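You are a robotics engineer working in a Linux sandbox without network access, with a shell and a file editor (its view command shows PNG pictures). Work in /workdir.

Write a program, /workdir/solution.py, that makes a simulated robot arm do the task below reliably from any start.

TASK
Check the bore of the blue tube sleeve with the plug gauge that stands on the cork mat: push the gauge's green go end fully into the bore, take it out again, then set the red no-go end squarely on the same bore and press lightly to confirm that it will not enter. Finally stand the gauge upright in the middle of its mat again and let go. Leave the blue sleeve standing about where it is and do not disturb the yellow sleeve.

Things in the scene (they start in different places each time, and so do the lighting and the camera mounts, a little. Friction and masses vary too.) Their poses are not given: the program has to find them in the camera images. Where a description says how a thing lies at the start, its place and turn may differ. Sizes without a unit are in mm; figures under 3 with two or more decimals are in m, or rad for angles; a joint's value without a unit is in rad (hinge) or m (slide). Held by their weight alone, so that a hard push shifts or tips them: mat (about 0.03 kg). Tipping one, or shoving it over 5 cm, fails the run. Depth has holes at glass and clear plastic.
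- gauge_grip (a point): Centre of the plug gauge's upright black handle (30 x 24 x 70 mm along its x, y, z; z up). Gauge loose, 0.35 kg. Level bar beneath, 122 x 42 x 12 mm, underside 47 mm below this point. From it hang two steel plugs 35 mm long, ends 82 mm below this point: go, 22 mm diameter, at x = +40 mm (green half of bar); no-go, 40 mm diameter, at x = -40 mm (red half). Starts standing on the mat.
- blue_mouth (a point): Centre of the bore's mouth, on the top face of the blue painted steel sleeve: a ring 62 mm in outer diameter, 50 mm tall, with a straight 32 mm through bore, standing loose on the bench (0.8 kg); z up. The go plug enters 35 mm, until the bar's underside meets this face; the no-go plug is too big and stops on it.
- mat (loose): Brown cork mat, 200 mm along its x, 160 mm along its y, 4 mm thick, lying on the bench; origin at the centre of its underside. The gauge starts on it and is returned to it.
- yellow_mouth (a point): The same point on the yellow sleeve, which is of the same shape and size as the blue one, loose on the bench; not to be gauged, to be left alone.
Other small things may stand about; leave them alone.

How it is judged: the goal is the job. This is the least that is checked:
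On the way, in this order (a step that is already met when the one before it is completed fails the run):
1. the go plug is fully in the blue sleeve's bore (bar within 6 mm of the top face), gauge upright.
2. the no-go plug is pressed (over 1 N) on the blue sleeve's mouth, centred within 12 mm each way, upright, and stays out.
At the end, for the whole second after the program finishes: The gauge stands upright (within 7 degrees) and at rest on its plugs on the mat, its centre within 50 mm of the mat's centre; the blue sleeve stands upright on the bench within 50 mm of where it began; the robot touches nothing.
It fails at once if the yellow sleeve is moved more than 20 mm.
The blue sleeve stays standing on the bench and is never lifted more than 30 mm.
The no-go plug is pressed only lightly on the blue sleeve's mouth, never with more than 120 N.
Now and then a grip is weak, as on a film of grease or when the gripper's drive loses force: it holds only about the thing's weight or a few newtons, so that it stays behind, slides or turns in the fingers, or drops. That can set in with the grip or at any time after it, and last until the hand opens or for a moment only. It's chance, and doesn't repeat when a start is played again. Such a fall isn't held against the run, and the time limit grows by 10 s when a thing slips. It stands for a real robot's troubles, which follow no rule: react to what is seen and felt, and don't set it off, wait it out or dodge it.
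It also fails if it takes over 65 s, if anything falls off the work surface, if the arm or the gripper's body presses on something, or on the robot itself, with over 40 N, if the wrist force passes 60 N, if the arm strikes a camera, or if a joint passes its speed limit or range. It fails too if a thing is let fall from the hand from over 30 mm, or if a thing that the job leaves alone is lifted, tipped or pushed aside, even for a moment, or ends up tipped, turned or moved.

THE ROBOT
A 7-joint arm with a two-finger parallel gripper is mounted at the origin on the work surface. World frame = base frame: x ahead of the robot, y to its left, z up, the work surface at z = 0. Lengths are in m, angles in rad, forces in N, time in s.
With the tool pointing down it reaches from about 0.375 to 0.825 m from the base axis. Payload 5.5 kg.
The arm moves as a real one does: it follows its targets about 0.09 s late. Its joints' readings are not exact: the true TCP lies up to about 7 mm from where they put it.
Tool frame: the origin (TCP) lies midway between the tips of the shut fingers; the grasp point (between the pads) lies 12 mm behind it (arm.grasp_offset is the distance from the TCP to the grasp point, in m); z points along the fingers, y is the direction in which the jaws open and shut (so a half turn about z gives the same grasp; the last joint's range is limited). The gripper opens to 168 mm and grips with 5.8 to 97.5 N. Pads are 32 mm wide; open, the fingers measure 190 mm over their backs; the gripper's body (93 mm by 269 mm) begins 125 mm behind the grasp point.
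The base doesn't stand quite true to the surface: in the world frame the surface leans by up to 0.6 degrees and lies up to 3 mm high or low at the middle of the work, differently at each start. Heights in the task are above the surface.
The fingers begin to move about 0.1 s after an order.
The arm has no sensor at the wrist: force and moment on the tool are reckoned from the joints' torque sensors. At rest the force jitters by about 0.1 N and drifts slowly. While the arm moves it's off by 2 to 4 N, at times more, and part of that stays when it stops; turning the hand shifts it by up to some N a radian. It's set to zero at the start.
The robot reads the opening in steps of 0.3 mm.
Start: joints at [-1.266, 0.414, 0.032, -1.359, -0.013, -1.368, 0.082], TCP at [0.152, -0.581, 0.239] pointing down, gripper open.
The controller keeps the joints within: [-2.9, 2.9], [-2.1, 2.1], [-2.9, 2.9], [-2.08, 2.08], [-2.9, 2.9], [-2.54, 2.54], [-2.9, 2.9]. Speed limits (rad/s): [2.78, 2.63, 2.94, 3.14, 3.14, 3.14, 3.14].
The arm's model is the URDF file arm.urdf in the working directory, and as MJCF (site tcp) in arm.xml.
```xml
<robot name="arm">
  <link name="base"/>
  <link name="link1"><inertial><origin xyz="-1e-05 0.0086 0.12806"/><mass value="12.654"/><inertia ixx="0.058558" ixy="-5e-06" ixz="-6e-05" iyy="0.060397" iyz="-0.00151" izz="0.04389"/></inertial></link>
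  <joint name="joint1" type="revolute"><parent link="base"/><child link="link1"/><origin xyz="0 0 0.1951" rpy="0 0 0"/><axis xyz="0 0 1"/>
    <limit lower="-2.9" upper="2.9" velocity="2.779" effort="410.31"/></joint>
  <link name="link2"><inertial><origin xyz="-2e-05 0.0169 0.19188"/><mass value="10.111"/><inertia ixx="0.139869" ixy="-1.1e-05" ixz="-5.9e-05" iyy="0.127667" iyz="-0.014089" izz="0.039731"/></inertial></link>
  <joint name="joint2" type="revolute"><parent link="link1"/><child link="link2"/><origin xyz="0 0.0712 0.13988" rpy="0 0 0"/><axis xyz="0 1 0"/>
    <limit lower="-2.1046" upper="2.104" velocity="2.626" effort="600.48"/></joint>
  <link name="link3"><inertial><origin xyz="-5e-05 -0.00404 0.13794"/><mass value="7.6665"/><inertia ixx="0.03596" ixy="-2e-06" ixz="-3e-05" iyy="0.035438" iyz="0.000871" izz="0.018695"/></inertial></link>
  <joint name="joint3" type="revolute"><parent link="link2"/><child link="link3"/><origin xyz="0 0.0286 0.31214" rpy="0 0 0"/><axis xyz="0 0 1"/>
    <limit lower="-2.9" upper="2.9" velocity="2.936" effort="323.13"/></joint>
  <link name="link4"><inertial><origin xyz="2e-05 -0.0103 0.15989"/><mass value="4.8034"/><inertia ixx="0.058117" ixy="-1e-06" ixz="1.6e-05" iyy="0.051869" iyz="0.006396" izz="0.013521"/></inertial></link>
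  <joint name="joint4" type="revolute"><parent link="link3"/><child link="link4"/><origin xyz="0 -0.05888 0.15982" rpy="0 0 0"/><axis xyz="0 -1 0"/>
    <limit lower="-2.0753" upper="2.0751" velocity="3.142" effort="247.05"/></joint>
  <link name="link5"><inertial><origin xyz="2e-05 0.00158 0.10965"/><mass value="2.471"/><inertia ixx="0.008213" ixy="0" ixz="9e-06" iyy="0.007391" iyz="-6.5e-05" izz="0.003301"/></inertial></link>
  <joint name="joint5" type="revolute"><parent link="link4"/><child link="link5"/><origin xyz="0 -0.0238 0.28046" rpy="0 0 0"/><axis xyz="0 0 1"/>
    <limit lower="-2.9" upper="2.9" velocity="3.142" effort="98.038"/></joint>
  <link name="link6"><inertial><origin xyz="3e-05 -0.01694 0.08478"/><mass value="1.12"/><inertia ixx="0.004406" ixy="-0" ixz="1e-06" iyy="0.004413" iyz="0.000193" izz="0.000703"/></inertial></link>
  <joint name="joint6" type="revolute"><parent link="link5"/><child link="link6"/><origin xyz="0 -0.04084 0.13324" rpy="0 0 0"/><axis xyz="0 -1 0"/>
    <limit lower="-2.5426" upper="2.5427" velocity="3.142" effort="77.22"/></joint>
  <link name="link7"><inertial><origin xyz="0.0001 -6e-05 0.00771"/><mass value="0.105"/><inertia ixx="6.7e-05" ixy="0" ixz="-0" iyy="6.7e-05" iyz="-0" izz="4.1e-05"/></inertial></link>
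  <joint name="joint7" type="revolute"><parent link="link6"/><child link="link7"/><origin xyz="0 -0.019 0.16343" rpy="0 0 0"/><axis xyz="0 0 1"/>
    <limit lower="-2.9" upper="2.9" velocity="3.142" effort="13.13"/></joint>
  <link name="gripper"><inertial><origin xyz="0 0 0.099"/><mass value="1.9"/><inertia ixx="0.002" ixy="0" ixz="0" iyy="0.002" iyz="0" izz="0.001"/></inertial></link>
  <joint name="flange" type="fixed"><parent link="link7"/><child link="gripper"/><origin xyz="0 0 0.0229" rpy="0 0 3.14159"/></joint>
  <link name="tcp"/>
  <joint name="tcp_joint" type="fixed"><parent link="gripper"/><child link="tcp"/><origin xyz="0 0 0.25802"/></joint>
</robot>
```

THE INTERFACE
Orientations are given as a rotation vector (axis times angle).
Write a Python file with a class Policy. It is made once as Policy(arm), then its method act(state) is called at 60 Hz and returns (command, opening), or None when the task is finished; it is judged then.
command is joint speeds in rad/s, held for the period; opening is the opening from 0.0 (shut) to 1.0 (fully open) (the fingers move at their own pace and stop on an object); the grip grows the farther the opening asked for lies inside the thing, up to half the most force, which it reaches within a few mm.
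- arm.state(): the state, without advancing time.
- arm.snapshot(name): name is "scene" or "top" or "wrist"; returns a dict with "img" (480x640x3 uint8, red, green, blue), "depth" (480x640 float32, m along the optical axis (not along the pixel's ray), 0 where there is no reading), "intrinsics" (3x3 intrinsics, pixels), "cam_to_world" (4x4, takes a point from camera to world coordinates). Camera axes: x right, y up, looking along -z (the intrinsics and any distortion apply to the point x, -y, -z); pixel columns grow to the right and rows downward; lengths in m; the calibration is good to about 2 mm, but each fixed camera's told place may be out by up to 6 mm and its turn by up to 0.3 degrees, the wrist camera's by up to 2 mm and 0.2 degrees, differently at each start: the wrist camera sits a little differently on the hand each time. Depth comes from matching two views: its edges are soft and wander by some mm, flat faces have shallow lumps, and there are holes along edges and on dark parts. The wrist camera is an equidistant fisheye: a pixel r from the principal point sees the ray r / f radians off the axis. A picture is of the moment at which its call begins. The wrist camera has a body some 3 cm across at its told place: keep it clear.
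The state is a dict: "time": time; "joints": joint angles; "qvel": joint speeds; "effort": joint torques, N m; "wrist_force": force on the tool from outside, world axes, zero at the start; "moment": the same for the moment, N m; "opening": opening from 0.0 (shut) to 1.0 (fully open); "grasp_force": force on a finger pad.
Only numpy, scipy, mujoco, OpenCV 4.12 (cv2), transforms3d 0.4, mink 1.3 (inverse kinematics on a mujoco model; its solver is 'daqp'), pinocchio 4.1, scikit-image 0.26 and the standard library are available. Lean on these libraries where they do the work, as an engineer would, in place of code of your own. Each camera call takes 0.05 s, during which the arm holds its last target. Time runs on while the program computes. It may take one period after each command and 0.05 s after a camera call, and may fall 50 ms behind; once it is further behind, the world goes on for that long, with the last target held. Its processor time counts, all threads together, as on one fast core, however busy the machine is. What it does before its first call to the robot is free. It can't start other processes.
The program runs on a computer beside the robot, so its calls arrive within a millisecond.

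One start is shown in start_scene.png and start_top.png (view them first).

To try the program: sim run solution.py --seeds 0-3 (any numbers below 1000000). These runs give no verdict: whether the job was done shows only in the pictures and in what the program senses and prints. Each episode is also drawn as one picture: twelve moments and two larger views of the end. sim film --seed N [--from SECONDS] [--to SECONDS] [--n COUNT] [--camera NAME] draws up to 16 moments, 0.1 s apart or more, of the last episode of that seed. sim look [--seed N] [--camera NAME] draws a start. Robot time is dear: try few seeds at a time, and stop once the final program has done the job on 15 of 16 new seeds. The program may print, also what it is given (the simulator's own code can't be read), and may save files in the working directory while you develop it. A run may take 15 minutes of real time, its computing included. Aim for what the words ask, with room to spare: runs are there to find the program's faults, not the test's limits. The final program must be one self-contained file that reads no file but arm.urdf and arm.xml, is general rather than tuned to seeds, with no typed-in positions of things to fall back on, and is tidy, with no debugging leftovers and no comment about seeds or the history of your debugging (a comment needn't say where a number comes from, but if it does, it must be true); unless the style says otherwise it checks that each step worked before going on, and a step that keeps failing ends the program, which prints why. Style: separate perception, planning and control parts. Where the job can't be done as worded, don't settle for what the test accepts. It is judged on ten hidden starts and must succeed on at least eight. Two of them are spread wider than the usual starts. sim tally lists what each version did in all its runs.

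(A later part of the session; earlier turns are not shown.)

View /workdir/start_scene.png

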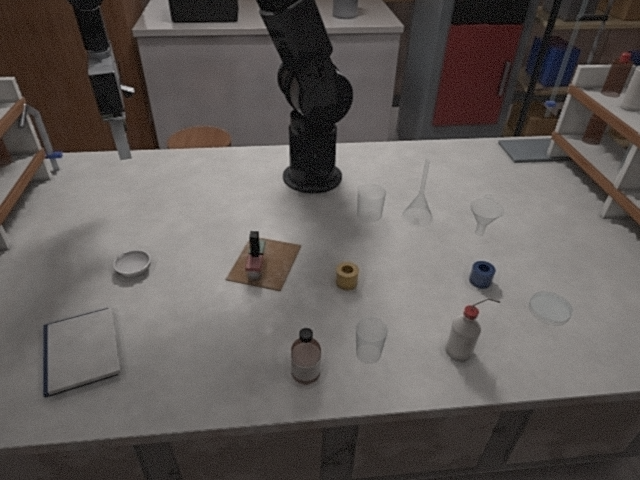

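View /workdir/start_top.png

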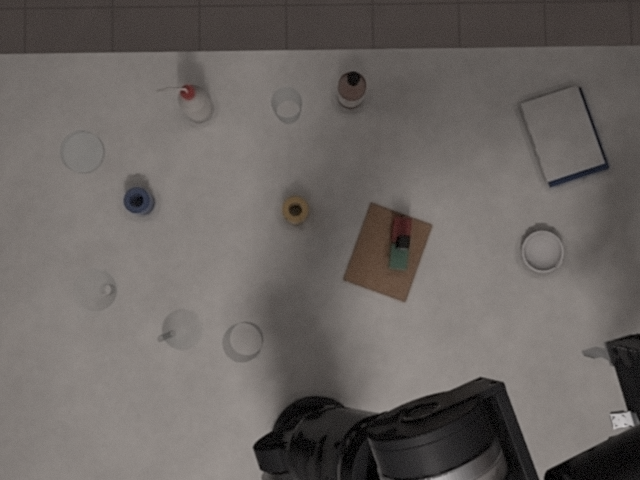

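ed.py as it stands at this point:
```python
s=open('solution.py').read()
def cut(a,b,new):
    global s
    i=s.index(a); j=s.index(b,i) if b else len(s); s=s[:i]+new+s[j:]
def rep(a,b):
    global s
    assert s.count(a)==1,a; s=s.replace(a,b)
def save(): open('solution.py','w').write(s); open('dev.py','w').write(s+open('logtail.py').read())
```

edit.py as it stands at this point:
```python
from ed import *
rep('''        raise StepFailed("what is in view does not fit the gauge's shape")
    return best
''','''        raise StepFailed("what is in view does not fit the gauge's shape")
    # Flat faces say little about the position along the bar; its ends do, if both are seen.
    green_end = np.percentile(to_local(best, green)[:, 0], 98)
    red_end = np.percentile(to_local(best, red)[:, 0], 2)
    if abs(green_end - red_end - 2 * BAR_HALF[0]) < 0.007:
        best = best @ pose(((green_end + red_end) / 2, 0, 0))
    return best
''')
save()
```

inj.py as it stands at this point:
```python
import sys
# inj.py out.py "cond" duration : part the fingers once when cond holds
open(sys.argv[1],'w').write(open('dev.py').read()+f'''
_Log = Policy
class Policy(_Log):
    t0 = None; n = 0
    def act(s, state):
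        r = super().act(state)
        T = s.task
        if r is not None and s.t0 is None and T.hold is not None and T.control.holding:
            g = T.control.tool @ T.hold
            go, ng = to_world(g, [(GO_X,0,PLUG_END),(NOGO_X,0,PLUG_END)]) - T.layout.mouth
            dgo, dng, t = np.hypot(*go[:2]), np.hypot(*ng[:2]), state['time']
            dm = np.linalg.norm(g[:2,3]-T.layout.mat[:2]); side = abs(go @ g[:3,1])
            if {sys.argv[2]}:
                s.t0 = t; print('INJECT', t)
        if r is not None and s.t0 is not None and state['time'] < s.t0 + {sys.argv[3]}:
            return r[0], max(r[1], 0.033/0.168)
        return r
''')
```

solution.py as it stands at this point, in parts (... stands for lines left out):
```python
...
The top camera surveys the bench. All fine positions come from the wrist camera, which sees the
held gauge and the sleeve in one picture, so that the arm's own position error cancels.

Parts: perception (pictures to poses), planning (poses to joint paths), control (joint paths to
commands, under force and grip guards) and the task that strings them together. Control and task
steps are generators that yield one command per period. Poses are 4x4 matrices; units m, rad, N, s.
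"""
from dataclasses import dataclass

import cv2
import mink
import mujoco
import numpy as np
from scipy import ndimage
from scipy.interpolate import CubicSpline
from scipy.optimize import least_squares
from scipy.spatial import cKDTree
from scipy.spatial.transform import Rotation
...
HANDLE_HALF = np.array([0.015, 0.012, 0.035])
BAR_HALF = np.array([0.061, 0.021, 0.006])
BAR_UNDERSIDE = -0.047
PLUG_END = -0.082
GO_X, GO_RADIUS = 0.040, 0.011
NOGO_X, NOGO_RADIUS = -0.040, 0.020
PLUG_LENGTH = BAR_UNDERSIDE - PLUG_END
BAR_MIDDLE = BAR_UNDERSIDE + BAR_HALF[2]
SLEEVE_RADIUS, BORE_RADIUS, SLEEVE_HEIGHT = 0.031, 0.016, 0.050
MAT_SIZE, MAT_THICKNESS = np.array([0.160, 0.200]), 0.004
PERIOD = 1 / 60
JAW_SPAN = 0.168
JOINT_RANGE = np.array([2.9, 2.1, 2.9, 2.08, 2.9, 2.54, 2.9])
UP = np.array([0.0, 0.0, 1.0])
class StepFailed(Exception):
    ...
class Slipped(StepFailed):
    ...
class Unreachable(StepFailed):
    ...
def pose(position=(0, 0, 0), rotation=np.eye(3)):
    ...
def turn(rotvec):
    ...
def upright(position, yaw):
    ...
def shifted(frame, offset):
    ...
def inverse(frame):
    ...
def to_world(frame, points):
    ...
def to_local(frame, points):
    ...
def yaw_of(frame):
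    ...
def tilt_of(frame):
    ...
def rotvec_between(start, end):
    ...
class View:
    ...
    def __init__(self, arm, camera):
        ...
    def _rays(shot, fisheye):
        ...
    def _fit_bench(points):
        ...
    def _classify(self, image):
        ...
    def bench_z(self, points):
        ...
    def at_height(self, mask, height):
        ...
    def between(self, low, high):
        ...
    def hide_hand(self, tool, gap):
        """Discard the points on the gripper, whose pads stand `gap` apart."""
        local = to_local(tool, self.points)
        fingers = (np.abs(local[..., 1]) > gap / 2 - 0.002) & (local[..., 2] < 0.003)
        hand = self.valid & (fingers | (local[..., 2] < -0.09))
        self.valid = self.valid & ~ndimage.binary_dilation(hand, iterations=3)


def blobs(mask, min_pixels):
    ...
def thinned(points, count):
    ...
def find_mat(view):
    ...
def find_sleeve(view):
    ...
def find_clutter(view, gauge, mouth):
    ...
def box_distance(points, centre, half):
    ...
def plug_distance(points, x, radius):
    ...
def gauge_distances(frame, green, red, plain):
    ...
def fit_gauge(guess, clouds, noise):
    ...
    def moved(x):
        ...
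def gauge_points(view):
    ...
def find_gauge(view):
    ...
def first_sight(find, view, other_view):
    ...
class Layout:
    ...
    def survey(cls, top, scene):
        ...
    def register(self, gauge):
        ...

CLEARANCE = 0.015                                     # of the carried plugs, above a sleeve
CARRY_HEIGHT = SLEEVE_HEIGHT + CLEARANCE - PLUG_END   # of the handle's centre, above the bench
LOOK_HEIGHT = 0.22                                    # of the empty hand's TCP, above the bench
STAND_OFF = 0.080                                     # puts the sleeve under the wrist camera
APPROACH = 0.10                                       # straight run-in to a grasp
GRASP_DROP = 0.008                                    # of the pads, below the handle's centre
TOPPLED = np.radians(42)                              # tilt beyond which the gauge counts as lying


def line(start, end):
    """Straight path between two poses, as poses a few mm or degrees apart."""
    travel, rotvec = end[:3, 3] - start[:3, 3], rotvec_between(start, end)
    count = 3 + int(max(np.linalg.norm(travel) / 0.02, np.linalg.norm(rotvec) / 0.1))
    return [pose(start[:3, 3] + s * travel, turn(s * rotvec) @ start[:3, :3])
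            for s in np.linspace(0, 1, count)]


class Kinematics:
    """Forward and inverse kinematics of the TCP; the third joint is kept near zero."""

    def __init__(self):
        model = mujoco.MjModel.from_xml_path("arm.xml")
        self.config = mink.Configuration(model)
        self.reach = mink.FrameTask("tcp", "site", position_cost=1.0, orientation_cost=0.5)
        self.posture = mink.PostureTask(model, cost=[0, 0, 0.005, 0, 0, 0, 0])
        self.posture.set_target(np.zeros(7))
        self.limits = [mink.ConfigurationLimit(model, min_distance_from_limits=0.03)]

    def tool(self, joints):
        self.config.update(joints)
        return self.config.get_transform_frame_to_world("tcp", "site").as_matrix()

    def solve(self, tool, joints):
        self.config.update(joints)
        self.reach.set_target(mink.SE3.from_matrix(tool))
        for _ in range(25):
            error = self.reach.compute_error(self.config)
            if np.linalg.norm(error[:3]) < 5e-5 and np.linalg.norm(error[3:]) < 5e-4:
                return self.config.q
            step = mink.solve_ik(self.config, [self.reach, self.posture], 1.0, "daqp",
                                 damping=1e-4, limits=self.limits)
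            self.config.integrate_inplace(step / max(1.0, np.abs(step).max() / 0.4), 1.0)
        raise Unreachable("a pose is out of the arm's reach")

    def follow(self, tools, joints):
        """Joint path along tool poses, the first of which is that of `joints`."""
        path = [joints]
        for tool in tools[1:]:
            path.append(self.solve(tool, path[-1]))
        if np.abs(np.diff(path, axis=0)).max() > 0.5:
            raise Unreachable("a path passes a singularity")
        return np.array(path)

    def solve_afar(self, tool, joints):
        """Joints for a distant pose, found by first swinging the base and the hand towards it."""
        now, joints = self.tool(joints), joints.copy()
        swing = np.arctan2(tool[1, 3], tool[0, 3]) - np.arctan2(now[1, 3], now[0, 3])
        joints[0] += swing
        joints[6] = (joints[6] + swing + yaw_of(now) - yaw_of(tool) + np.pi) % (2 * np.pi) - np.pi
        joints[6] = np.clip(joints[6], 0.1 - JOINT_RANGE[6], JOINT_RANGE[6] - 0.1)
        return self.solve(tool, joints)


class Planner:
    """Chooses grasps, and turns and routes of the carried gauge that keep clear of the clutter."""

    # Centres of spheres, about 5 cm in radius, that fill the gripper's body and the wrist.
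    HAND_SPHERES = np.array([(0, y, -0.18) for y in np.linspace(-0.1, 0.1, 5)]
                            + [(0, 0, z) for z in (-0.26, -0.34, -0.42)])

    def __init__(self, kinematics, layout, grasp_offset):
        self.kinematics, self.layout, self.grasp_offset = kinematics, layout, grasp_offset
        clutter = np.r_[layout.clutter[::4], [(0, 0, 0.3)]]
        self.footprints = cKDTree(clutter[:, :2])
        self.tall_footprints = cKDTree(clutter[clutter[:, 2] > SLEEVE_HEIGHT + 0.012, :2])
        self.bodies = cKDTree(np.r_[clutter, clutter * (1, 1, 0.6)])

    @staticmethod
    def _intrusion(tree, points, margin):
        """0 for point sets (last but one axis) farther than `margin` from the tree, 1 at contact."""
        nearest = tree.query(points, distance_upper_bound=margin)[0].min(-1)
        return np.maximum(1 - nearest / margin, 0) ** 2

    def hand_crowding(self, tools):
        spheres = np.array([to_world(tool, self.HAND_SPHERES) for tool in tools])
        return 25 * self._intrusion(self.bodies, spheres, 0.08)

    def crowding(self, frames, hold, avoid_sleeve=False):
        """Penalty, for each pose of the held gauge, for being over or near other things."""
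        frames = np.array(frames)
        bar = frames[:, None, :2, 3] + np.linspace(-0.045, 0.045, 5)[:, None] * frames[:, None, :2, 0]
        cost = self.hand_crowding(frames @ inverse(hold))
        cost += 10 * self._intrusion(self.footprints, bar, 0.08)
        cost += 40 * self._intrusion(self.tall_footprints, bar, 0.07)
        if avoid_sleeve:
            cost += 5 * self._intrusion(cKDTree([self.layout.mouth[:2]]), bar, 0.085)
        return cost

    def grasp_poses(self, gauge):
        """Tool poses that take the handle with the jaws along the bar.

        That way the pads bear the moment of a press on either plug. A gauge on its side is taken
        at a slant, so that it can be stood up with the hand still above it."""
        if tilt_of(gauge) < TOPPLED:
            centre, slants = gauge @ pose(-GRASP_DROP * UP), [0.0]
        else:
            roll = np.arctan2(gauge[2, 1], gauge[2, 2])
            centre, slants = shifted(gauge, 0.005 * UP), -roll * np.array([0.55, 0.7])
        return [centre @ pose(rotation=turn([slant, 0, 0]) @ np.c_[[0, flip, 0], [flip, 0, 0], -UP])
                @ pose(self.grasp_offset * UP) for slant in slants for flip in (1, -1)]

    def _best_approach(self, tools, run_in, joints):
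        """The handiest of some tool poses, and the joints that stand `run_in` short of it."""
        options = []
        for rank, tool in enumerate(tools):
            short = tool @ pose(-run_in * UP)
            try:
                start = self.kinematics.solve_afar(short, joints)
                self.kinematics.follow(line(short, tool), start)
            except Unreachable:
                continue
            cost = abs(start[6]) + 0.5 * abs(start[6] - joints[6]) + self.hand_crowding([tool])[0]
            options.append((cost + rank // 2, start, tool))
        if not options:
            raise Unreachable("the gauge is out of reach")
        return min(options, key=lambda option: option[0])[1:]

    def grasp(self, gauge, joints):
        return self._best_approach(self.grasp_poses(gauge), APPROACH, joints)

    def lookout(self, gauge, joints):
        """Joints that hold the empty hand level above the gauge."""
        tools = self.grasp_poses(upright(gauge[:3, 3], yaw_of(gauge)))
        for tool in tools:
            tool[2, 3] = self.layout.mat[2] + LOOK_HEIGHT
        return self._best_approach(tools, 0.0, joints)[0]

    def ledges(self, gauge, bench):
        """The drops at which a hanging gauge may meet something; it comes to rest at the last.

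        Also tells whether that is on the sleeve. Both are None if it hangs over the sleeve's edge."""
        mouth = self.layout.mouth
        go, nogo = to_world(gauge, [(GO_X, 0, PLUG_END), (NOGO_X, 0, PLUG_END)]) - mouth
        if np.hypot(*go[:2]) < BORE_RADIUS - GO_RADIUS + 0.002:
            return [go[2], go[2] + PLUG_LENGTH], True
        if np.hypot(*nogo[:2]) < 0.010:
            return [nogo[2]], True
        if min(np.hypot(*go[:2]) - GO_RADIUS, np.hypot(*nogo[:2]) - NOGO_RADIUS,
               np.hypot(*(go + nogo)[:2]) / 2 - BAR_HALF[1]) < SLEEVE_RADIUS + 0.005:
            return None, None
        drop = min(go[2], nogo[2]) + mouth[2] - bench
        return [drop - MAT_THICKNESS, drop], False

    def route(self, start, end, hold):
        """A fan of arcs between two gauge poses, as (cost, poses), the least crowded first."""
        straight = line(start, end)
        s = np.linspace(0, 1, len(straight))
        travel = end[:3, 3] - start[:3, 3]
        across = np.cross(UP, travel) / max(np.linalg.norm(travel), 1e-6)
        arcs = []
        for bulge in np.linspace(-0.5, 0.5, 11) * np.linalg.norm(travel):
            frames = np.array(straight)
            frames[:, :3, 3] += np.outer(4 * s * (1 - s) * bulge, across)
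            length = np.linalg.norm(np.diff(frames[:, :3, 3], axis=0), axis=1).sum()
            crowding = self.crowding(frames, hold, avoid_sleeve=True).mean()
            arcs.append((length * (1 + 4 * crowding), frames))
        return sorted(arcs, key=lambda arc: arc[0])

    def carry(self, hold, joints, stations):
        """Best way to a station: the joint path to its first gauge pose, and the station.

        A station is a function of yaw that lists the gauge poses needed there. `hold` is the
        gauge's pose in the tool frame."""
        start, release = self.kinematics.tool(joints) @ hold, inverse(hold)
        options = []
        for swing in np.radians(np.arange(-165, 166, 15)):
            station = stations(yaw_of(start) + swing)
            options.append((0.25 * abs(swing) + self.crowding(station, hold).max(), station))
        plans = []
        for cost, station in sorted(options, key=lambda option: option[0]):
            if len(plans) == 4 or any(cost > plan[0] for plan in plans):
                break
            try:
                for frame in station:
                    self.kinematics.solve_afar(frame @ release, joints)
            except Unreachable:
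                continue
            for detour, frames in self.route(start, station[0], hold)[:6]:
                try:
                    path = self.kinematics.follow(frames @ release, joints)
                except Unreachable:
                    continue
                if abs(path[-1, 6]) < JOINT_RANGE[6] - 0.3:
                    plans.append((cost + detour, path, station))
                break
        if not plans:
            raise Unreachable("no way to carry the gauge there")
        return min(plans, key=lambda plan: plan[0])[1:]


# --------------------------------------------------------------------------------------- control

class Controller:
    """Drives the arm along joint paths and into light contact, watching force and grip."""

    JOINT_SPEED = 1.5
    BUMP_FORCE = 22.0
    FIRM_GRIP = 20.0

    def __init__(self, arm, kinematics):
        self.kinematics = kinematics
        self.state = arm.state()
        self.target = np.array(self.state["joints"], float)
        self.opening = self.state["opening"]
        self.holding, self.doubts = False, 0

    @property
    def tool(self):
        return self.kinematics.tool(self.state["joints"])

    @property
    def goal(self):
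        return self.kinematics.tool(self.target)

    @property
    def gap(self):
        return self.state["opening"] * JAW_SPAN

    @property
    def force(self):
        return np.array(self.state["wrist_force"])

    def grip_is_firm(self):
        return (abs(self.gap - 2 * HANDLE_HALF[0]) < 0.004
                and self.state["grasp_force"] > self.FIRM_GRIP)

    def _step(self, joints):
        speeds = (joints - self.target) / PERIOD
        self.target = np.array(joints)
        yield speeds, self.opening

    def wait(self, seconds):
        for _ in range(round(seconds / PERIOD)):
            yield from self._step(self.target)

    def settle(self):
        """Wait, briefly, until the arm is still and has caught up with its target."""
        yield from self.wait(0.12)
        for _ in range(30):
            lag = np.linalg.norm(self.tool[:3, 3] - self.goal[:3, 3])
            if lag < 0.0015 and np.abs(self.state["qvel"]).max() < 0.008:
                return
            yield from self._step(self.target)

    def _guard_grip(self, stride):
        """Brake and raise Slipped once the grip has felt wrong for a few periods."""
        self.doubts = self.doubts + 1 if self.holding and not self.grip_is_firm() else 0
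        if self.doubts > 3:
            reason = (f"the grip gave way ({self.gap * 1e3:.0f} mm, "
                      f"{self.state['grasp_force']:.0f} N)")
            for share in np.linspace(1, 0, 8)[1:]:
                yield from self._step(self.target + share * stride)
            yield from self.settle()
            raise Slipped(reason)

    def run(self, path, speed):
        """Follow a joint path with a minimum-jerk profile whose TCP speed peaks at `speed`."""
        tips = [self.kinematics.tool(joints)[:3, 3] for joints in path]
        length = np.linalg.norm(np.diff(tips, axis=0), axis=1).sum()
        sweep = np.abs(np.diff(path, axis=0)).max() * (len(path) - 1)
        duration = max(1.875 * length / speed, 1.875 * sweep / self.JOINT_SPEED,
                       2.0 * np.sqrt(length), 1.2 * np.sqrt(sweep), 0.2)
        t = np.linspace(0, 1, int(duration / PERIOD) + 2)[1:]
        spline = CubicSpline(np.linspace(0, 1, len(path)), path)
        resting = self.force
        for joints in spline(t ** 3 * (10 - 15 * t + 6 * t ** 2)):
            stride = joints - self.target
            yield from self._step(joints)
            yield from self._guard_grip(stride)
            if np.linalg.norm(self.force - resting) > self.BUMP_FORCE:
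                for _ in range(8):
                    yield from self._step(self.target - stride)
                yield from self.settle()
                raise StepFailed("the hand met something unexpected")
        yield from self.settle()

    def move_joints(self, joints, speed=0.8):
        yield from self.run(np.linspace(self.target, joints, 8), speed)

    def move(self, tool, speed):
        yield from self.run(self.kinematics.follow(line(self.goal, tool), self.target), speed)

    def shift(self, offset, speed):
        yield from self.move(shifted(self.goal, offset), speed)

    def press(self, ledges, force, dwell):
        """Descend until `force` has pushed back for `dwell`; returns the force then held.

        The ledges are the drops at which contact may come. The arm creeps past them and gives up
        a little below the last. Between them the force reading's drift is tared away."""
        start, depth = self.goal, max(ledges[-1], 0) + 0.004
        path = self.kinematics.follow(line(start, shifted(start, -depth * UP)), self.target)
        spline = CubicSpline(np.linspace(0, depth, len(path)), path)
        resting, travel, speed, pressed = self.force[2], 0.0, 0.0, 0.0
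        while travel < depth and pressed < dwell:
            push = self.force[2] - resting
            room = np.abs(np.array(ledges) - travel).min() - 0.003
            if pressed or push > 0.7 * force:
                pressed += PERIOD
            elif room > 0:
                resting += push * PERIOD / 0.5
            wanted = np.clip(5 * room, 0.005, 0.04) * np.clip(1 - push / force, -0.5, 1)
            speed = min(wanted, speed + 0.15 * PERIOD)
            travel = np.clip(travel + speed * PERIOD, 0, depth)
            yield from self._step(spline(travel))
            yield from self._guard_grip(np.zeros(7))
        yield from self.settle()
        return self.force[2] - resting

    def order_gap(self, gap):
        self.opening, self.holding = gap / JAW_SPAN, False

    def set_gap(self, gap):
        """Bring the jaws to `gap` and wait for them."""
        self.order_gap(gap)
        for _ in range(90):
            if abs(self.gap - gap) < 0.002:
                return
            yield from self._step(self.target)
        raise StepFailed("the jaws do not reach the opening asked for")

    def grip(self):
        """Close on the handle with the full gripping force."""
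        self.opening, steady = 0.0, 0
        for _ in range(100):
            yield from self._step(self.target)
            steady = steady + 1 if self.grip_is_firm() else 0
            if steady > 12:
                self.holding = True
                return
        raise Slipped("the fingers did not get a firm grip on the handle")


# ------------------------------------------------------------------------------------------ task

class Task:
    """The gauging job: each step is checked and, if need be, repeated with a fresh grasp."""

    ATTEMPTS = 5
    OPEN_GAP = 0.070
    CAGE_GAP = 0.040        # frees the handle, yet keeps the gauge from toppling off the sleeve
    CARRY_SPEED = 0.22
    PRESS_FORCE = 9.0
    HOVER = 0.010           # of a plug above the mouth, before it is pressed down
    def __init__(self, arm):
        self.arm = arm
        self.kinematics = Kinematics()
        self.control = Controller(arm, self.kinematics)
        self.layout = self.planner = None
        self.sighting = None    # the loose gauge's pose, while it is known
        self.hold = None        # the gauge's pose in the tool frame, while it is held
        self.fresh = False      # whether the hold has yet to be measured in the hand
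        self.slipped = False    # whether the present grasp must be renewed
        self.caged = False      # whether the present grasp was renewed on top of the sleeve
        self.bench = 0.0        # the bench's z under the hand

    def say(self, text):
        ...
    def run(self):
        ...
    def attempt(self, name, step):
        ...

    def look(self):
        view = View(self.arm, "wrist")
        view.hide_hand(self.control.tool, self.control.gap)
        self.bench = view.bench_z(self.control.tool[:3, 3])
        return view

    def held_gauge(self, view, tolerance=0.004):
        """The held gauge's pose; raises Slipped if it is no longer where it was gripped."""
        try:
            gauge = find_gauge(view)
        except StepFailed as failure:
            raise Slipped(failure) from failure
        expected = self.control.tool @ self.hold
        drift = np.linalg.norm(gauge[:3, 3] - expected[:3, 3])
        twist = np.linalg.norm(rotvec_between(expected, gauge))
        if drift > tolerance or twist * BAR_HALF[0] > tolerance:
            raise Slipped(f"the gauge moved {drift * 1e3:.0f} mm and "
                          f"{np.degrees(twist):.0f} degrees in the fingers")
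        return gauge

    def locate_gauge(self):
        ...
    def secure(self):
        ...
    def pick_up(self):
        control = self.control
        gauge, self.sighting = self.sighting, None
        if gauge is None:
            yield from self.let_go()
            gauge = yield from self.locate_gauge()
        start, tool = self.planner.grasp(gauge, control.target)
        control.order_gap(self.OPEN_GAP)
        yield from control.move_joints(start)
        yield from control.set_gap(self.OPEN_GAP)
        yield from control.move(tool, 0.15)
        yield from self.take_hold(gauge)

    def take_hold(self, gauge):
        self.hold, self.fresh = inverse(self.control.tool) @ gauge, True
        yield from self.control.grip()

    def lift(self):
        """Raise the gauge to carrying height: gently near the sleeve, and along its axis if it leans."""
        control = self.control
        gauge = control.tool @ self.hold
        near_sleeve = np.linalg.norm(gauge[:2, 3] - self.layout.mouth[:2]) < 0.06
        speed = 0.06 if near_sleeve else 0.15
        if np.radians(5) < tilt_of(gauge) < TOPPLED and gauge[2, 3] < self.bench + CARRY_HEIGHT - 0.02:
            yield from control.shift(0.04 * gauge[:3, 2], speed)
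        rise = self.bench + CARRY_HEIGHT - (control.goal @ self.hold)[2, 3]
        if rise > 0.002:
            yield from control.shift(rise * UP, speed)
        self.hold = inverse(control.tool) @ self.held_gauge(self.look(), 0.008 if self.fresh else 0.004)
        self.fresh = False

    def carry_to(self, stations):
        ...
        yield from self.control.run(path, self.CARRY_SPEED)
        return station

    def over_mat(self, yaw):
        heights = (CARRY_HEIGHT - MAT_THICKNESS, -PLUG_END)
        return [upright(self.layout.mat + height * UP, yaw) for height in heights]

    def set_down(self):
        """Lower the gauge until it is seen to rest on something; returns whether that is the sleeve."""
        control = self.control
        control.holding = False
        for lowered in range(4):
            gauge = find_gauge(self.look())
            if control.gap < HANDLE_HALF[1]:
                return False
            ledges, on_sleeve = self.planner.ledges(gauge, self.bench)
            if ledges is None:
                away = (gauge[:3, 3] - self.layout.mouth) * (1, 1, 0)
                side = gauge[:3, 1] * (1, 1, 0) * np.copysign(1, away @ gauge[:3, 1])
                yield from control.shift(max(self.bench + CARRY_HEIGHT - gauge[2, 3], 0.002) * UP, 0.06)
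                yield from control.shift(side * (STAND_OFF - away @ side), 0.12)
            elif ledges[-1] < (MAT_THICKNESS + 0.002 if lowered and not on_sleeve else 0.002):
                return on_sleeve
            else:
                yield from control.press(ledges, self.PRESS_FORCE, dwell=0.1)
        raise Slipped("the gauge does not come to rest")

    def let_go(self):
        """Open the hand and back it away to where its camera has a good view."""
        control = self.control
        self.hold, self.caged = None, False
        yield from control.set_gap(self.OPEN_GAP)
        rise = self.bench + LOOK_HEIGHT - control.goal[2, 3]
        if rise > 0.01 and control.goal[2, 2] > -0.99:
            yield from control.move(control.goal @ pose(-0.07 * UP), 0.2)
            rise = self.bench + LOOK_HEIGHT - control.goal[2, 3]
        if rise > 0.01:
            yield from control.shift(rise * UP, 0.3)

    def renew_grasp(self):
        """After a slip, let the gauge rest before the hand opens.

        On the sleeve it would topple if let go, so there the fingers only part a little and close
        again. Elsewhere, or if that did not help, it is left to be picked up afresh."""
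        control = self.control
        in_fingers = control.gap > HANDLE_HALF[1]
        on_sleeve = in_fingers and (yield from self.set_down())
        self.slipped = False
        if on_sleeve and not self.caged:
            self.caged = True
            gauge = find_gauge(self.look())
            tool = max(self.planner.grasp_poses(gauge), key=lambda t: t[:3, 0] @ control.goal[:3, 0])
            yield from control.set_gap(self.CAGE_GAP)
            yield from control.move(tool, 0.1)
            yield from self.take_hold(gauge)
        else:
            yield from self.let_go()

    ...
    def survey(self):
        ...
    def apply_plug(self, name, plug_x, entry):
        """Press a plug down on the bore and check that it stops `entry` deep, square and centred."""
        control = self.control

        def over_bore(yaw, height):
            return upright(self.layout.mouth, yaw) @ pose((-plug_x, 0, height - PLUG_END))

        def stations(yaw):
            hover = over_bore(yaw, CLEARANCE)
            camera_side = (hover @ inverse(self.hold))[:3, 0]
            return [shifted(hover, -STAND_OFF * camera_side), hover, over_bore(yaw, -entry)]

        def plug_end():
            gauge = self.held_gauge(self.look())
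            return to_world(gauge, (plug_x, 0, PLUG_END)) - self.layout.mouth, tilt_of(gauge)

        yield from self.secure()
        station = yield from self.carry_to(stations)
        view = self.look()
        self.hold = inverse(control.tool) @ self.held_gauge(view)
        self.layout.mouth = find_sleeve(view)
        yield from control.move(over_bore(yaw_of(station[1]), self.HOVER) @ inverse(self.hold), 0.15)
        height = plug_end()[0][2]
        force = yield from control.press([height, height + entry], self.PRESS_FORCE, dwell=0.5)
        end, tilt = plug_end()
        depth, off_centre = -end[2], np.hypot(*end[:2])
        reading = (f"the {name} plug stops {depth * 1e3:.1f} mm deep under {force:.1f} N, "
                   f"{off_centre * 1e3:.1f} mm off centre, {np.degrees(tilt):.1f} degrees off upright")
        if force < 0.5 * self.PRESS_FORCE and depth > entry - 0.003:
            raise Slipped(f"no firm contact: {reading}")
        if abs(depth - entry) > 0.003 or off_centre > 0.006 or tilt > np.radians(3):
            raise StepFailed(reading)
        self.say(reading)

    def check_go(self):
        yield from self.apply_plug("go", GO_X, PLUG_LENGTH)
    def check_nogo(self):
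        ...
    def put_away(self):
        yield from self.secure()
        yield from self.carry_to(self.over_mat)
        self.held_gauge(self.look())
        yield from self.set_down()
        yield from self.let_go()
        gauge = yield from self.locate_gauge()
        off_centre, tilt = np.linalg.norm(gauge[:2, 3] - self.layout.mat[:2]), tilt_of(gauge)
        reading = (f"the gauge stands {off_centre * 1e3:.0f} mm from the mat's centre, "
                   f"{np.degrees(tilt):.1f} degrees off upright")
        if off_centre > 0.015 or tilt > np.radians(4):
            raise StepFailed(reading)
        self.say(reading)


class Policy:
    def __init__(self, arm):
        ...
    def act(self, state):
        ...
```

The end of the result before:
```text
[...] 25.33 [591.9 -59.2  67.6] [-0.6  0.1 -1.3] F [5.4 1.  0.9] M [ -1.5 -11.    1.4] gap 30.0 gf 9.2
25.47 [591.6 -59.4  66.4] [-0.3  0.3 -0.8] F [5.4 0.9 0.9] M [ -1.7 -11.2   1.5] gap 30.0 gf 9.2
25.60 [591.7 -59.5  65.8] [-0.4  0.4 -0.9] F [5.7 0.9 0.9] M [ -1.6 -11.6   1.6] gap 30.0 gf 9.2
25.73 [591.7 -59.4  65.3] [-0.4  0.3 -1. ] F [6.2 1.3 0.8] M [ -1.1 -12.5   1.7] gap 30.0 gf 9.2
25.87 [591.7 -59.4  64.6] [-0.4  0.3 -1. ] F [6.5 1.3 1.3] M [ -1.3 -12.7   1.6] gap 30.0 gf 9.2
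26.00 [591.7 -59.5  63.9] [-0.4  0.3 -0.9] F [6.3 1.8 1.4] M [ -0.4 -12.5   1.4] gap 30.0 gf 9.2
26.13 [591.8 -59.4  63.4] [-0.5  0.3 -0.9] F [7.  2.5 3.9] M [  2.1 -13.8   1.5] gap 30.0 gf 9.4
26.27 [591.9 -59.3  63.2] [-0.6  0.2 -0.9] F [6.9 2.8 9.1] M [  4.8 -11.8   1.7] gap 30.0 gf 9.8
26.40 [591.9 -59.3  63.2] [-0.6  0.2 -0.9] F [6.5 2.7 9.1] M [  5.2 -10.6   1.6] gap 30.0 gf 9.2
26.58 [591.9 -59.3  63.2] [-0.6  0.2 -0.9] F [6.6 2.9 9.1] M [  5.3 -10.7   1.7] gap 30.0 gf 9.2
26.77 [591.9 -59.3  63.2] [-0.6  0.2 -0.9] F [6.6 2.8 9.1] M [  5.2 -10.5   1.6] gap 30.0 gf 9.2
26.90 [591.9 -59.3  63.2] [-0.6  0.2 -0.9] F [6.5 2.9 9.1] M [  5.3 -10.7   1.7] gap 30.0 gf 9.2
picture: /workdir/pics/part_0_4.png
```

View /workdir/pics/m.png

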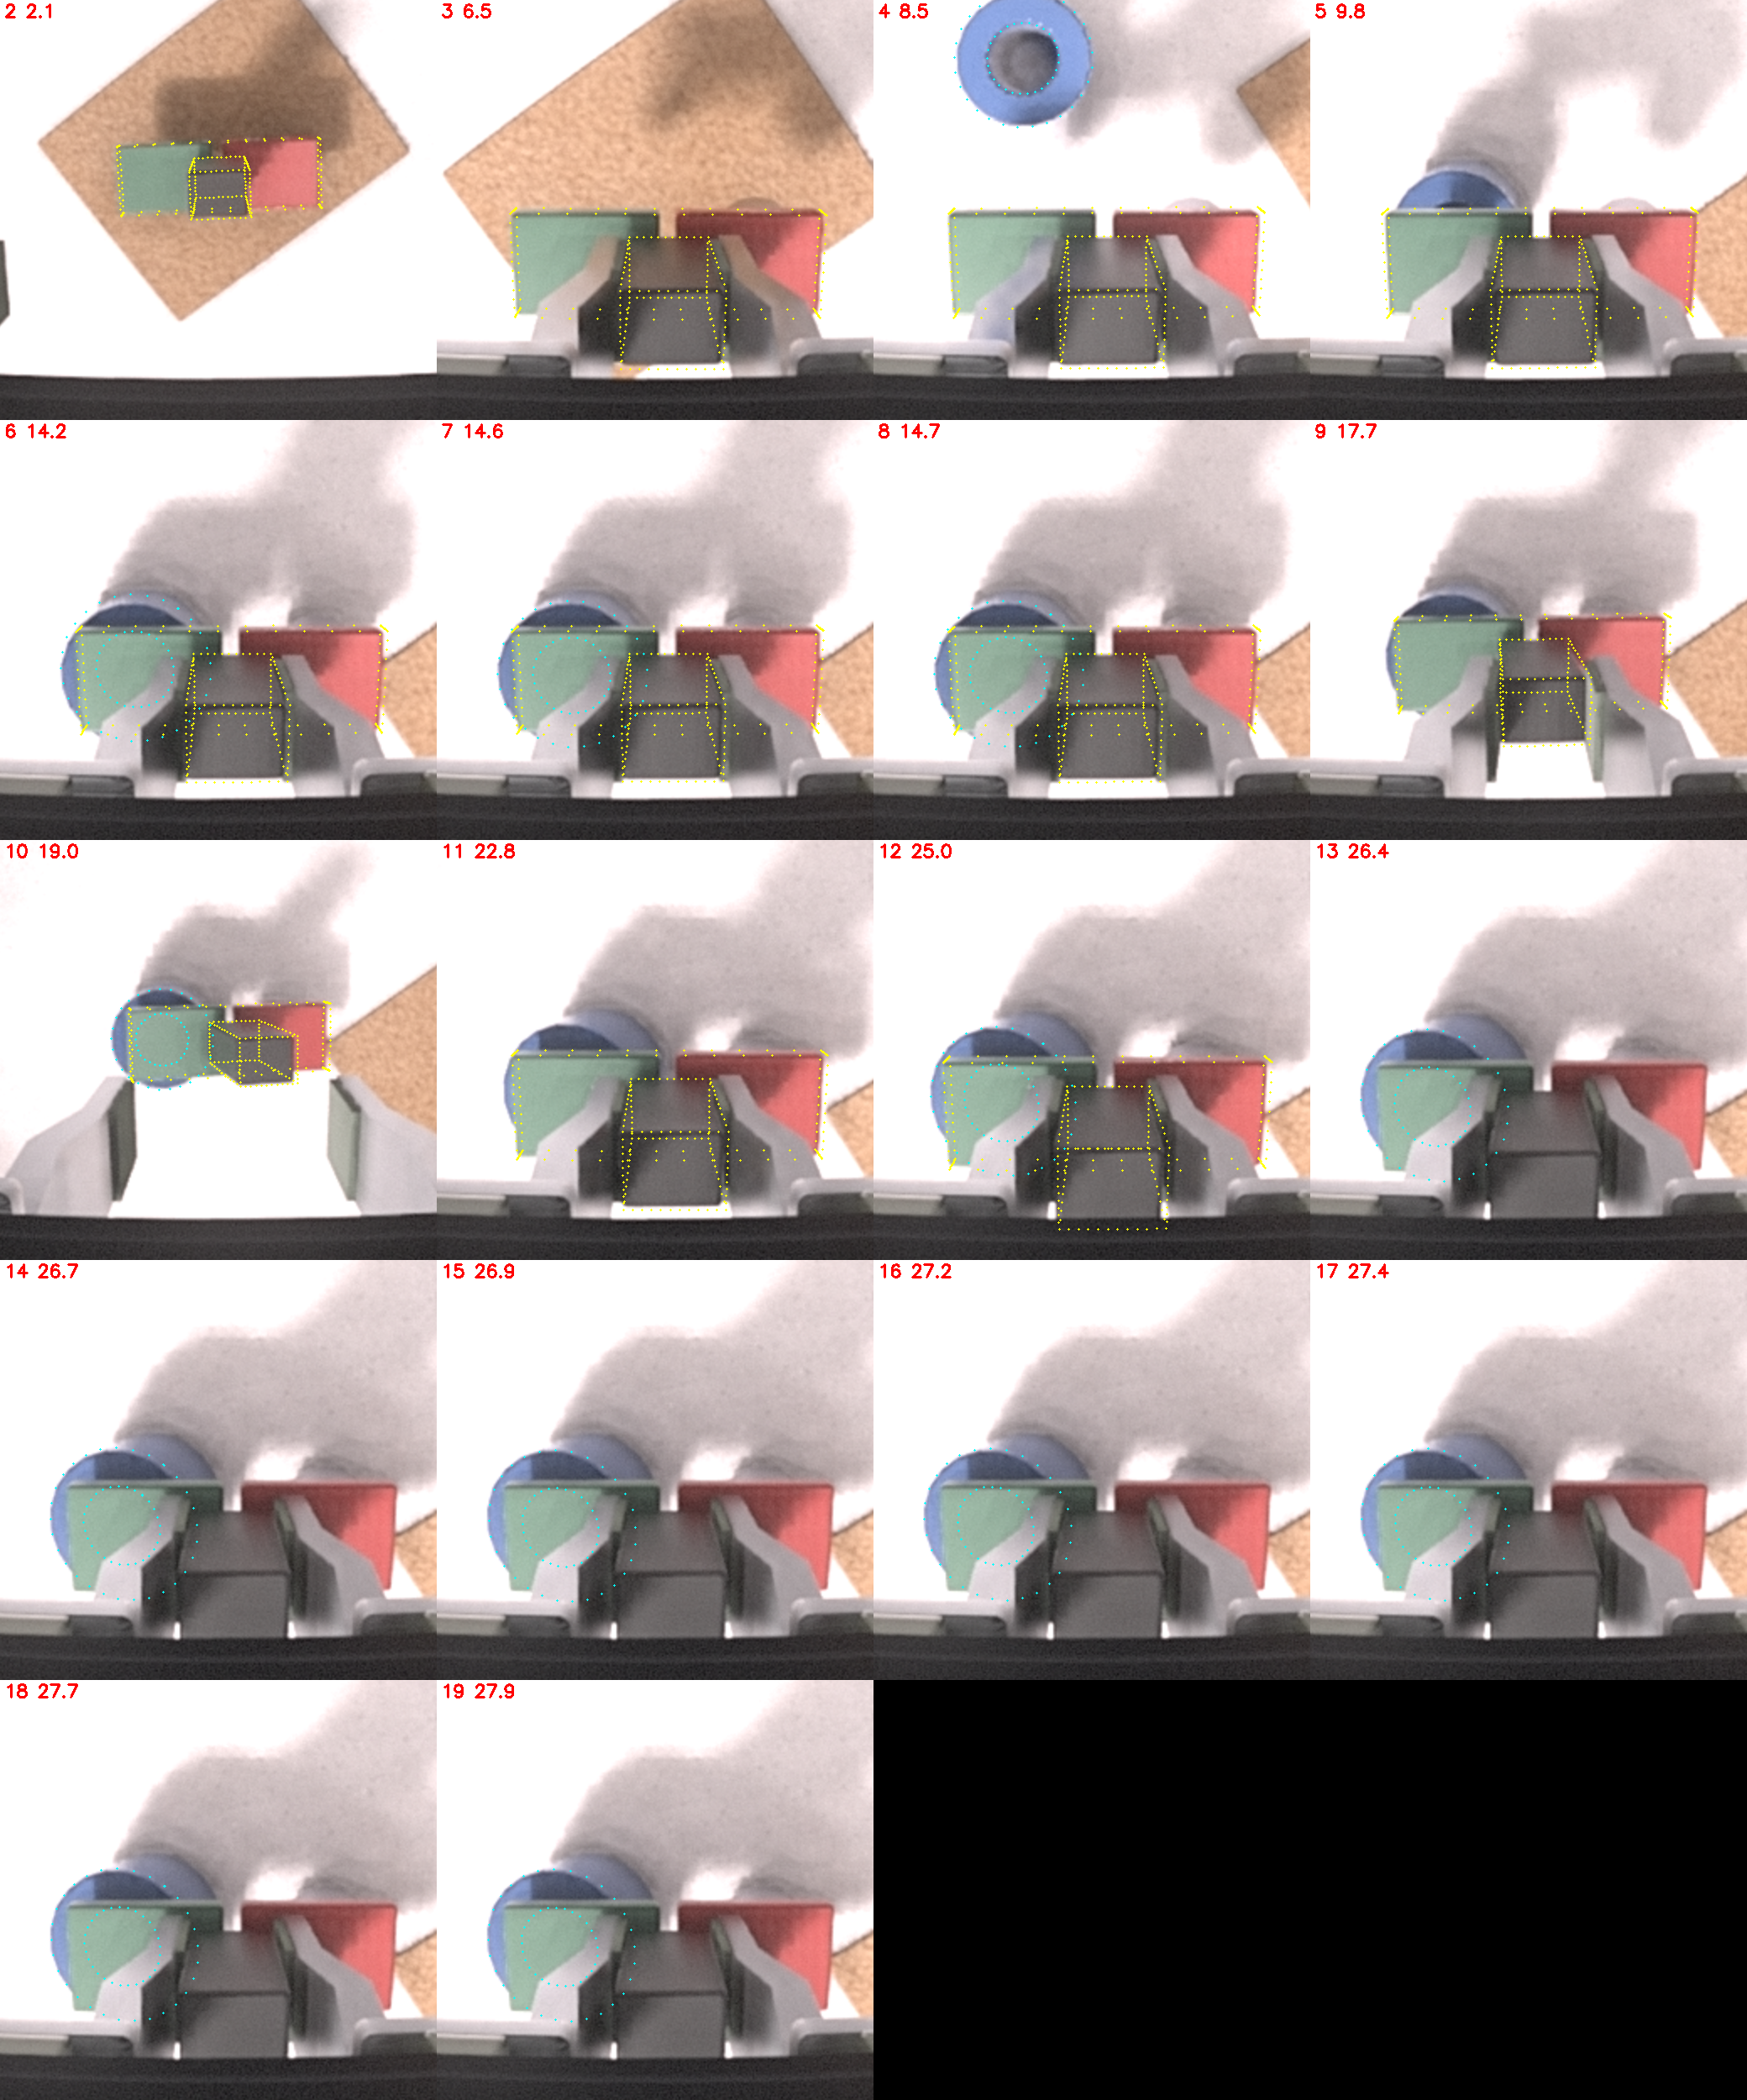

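```bash
cd /workdir; cat > edit.py <<'E'
from ed import *
rep('''        fingers = (np.abs(local[..., 1]) > gap / 2 - 0.002) & (local[..., 2] < 0.003)
        hand = self.valid & (fingers | (local[..., 2] < -0.09))
''','''        outside, behind = np.abs(local[..., 1]) - gap / 2, -local[..., 2]
        fingers = (behind > -0.003) & (outside > -0.002) & (outside < 0.020 + behind)
        hand = self.valid & (fingers | (behind > 0.09))
''')
cut('    def ledges(','    def route(','''    def support(self, gauge, bench):
        """What is under the gauge, and the drops at which it may meet it; it rests at the last."""
        mouth = self.layout.mouth
        go, nogo = to_world(gauge, [(GO_X, 0, PLUG_END), (NOGO_X, 0, PLUG_END)]) - mouth
        go_off, nogo_off = np.hypot(*go[:2]), np.hypot(*nogo[:2])
        lean = np.sin(tilt_of(gauge))
        drop = min(go[2] - GO_RADIUS * lean, nogo[2] - NOGO_RADIUS * lean) + mouth[2] - bench
        gap = min(go_off - GO_RADIUS, nogo_off - NOGO_RADIUS, np.hypot(*(go + nogo)[:2]) / 2 - BAR_HALF[1])
        if drop < RESTING or gap > SLEEVE_RADIUS + 0.003:
            return Support.BENCH, [drop - MAT_THICKNESS, drop]
        if go_off < (BORE_RADIUS if go[2] < -0.003 else BORE_RADIUS - GO_RADIUS):
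            return Support.BORE, [go[2], go[2] + PLUG_LENGTH - SLEEVE_RADIUS * lean]
        if nogo_off < 0.012:
            return Support.MOUTH, [nogo[2] - NOGO_RADIUS * lean]
        return Support.EDGE, []

''')
rep('''counts as lying

''','''counts as lying
RESTING = 0.006                                       # gap below which the gauge counts as set down


class Support(Enum):
    BENCH = "the bench or the mat"
    BORE = "the sleeve, with the go plug in its bore"
    MOUTH = "the sleeve, with the no-go plug on its mouth"
    EDGE = "the sleeve's edge"

''')
rep('from dataclasses import dataclass\n','from dataclasses import dataclass\nfrom enum import Enum\n')
rep('    JOINT_SPEED = 1.5\n','    JOINT_SPEED = 1.3\n    RAMP_TIME = 0.55\n    SERVO_LAG = 0.09\n    CREEP_SPEED, DESCENT_SPEED = 0.005, 0.030\n')
cut('    def run(self, path','        spline = CubicSpline(np.linspace(0, 1, len','''    def _progress(self, path, speed):
        """Share of a path covered after each period: smooth ramps around a cruise at `speed`."""
        tips = [self.kinematics.tool(joints)[:3, 3] for joints in path]
        length = np.linalg.norm(np.diff(tips, axis=0), axis=1).sum()
        sweep = np.abs(np.diff(path, axis=0)).max() * (len(path) - 1)
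        cruise = max(length / speed, sweep / self.JOINT_SPEED, 0.02)
        ramp = min(self.RAMP_TIME, np.sqrt(cruise * self.RAMP_TIME))
        duration = max(cruise, ramp) + ramp
        t = np.arange(PERIOD / 2, duration, PERIOD)
        rate = np.sin(np.pi / 2 * np.minimum(np.minimum(t, duration - t) / ramp, 1)) ** 2
        return np.cumsum(rate) / rate.sum()

    def run(self, path, speed):
        """Follow a joint path; back off and fail if the hand bumps into something."""
''')
rep('spline(t ** 3 * (10 - 15 * t + 6 * t ** 2))','spline(self._progress(path, speed))')
rep('speed=0.8','speed=0.6')
cut('            if pressed or push > 0.7','            travel = np.clip(','''            if pressed or push > 0.7 * force:
                # On an early contact, take back the travel that the lagging arm has yet to make.
                travel -= max(speed - self.CREEP_SPEED, 0) * self.SERVO_LAG
                pressed += PERIOD
            elif room > 0:
                resting += push * PERIOD / 0.5
            if pressed:
                speed = self.CREEP_SPEED * min(1 - push / force, 1)
            else:
                wanted = np.clip(6 * room, self.CREEP_SPEED, self.DESCENT_SPEED)
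                speed = min(wanted, speed + 0.15 * PERIOD)
''')
rep('.min() - 0.003\n','.min() - 0.0025\n')
rep('''        self.fresh = False      # whether the hold has yet to be measured in the hand
''','')
rep('def held_gauge(self, view, tolerance=0.004):','def held_gauge(self, view):')
rep('if drift > tolerance or twist * BAR_HALF[0] > tolerance:','if drift > 0.004 or twist > np.radians(4):')
rep('''        yield from control.move(tool, 0.15)
        yield from self.take_hold(gauge)
''','''        yield from control.move(tool, 0.13)
        yield from self.take_hold()
''')
cut('    def take_hold','    def lift','''    def take_hold(self):
        self.hold = None
        yield from self.control.grip()
        self.hold = inverse(self.control.tool) @ find_gauge(self.look())

''')
rep('speed = 0.06 if near_sleeve else 0.15','speed = 0.05 if near_sleeve else 0.12')
rep('''        self.hold = inverse(control.tool) @ self.held_gauge(self.look(), 0.008 if self.fresh else 0.004)
        self.fresh = False
''','''        self.held_gauge(self.look())
''')
cut('    def set_down','    def let_go','''    def set_down(self):
        """Lower the gauge until it is seen to rest on something that can bear it, and say on what."""
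        control = self.control
        control.holding = False
        for _ in range(4):
            if control.gap < HANDLE_HALF[1]:
                return None
            gauge = find_gauge(self.look())
            support, ledges = self.planner.support(gauge, self.bench)
            if support is Support.EDGE or (support is Support.MOUTH and self.caged):
                yield from self.step_aside(gauge)
            elif ledges[-1] < RESTING:
                return support
            else:
                yield from control.press(ledges, self.PRESS_FORCE, dwell=0.1)
        raise Slipped("the gauge does not come to rest")

    def step_aside(self, gauge):
        """Take the gauge off the sleeve, sideways."""
        away = (gauge[:3, 3] - self.layout.mouth) * (1, 1, 0)
        side = np.cross(UP, gauge[:3, 0])
        side *= np.copysign(1, away @ side)
        yield from self.control.shift(max(self.bench + CARRY_HEIGHT - gauge[2, 3], 0) * UP, 0.06)
        yield from self.control.shift(side * (STAND_OFF - away @ side), 0.1)

''')
cut('        in_fingers = control.gap','    # Steps','''        support = yield from self.set_down()
        self.slipped = False
        if support in (Support.BORE, Support.MOUTH) and not self.caged:
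            self.caged = True
            yield from control.set_gap(self.CAGE_GAP)
            tool = self.planner.grasp_poses(find_gauge(self.look()))[0]
            yield from control.shift((tool[2, 3] - control.tool[2, 3]) * UP, 0.08)
            yield from self.take_hold()
        else:
            yield from self.let_go()

''')
rep('''            raise StepFailed(reading)
        self.say(reading)

    def check_go''','''            raise StepFailed(reading)
        self.caged = False
        self.say(reading)

    def check_go''')
rep('# whether the present grasp was renewed on top of the sleeve','# whether this step has already renewed its grasp on the sleeve')
rep('CARRY_SPEED = 0.22','CARRY_SPEED = 0.2')
rep('@ inverse(self.hold), 0.15)','@ inverse(self.hold), 0.12)')
save()
E
python3 edit.py
sed -i 's|0.033/0.168|{sys.argv[4]}/0.168|' inj.py
python3 inj.py iB.py "t>13 and dgo<0.005 and -0.02<go[2]<-0.015 and T.control.goal[2,3]>T.control.tool[2,3]" 0.8 0.07
python3 inj.py iC.py "t>8 and dgo<0.028" 0.8 0.07
python3 inj.py iD.py "t>17 and dng<0.005 and ng[2]<0.005" 0.8 0.07
for x in B:10 C:11 D:12; do sim run i${x%:*}.py --seeds ${x#*:}; done
```

```text
seed 10: ran (37.19 s, 2.06 s of it while the program computed)
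  peaks (forces smoothed over 0.04 s; joint_speed as a share of its limit): {'wrist_N': 13.41, 'joint_speed': 0.41}
  printed:
    [ 15.7 s] the go plug stops 35.1 mm deep under 15.5 N, 1.4 mm off centre, 0.1 degrees off upright
    INJECT 16.425
    [ 17.3 s] no-go check: the grip gave way (37 mm, 0 N)
    [ 26.4 s] the no-go plug stops -0.4 mm deep under 11.8 N, 0.6 mm off centre, 0.2 degrees off upright
    [ 35.6 s] the gauge stands 2 mm from the mat's centre, 0.3 degrees off upright
    [ 35.6 s] done: the go plug enters, the no-go plug does not, the gauge is back on its mat
    log 3bac5
seed 10 drawn, picture: /workdir/pics/film_12_10.png
1 run
seed 11: ran (53.88 s, 2.48 s of it while the program computed)
  peaks (forces smoothed over 0.04 s; joint_speed as a share of its limit): {'wrist_N': 13.58, 'joint_speed': 0.42}
  printed:
    INJECT 10.1167
    [ 10.5 s] go check: the grip gave way (37 mm, 2 N)
    [ 21.4 s] go check: the grip gave way (30 mm, 12 N)
    [ 35.6 s] the go plug stops 35.0 mm deep under 16.6 N, 0.9 mm off centre, 0.1 degrees off upright
    [ 43.0 s] the no-go plug stops -0.1 mm deep under 12.2 N, 0.8 mm off centre, 0.3 degrees off upright
    [ 52.4 s] the gauge stands 2 mm from the mat's centre, 0.9 degrees off upright
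    [ 52.4 s] done: the go plug enters, the no-go plug does not, the gauge is back on its mat
    log 4bb24
seed 11 drawn, picture: /workdir/pics/film_13_11.png
1 run
seed 12: ran (44.98 s, 2.19 s of it while the program computed)
  peaks (forces smoothed over 0.04 s; joint_speed as a share of its limit): {'wrist_N': 52.02, 'joint_speed': 0.42}
  printed:
    [ 14.9 s] the go plug stops 35.4 mm deep under 15.4 N, 1.9 mm off centre, 0.2 degrees off upright
    INJECT 20.4833
    [ 20.9 s] no-go check: the grip gave way (37 mm, 0 N)
    [ 22.9 s] no-go check: the hand met something unexpected
    [ 23.6 s] no-go check: the hand met something unexpected
    [ 24.8 s] no-go check: the gauge moved 25 mm and 14 degrees in the fingers
    [ 43.4 s] no-go check: a pose is out of the arm's reach
    [ 43.6 s] giving up: no-go check failed 5 times, for the reasons above
    log 199ed
seed 12 drawn, picture: /workdir/pics/film_14_12.png
1 run
```

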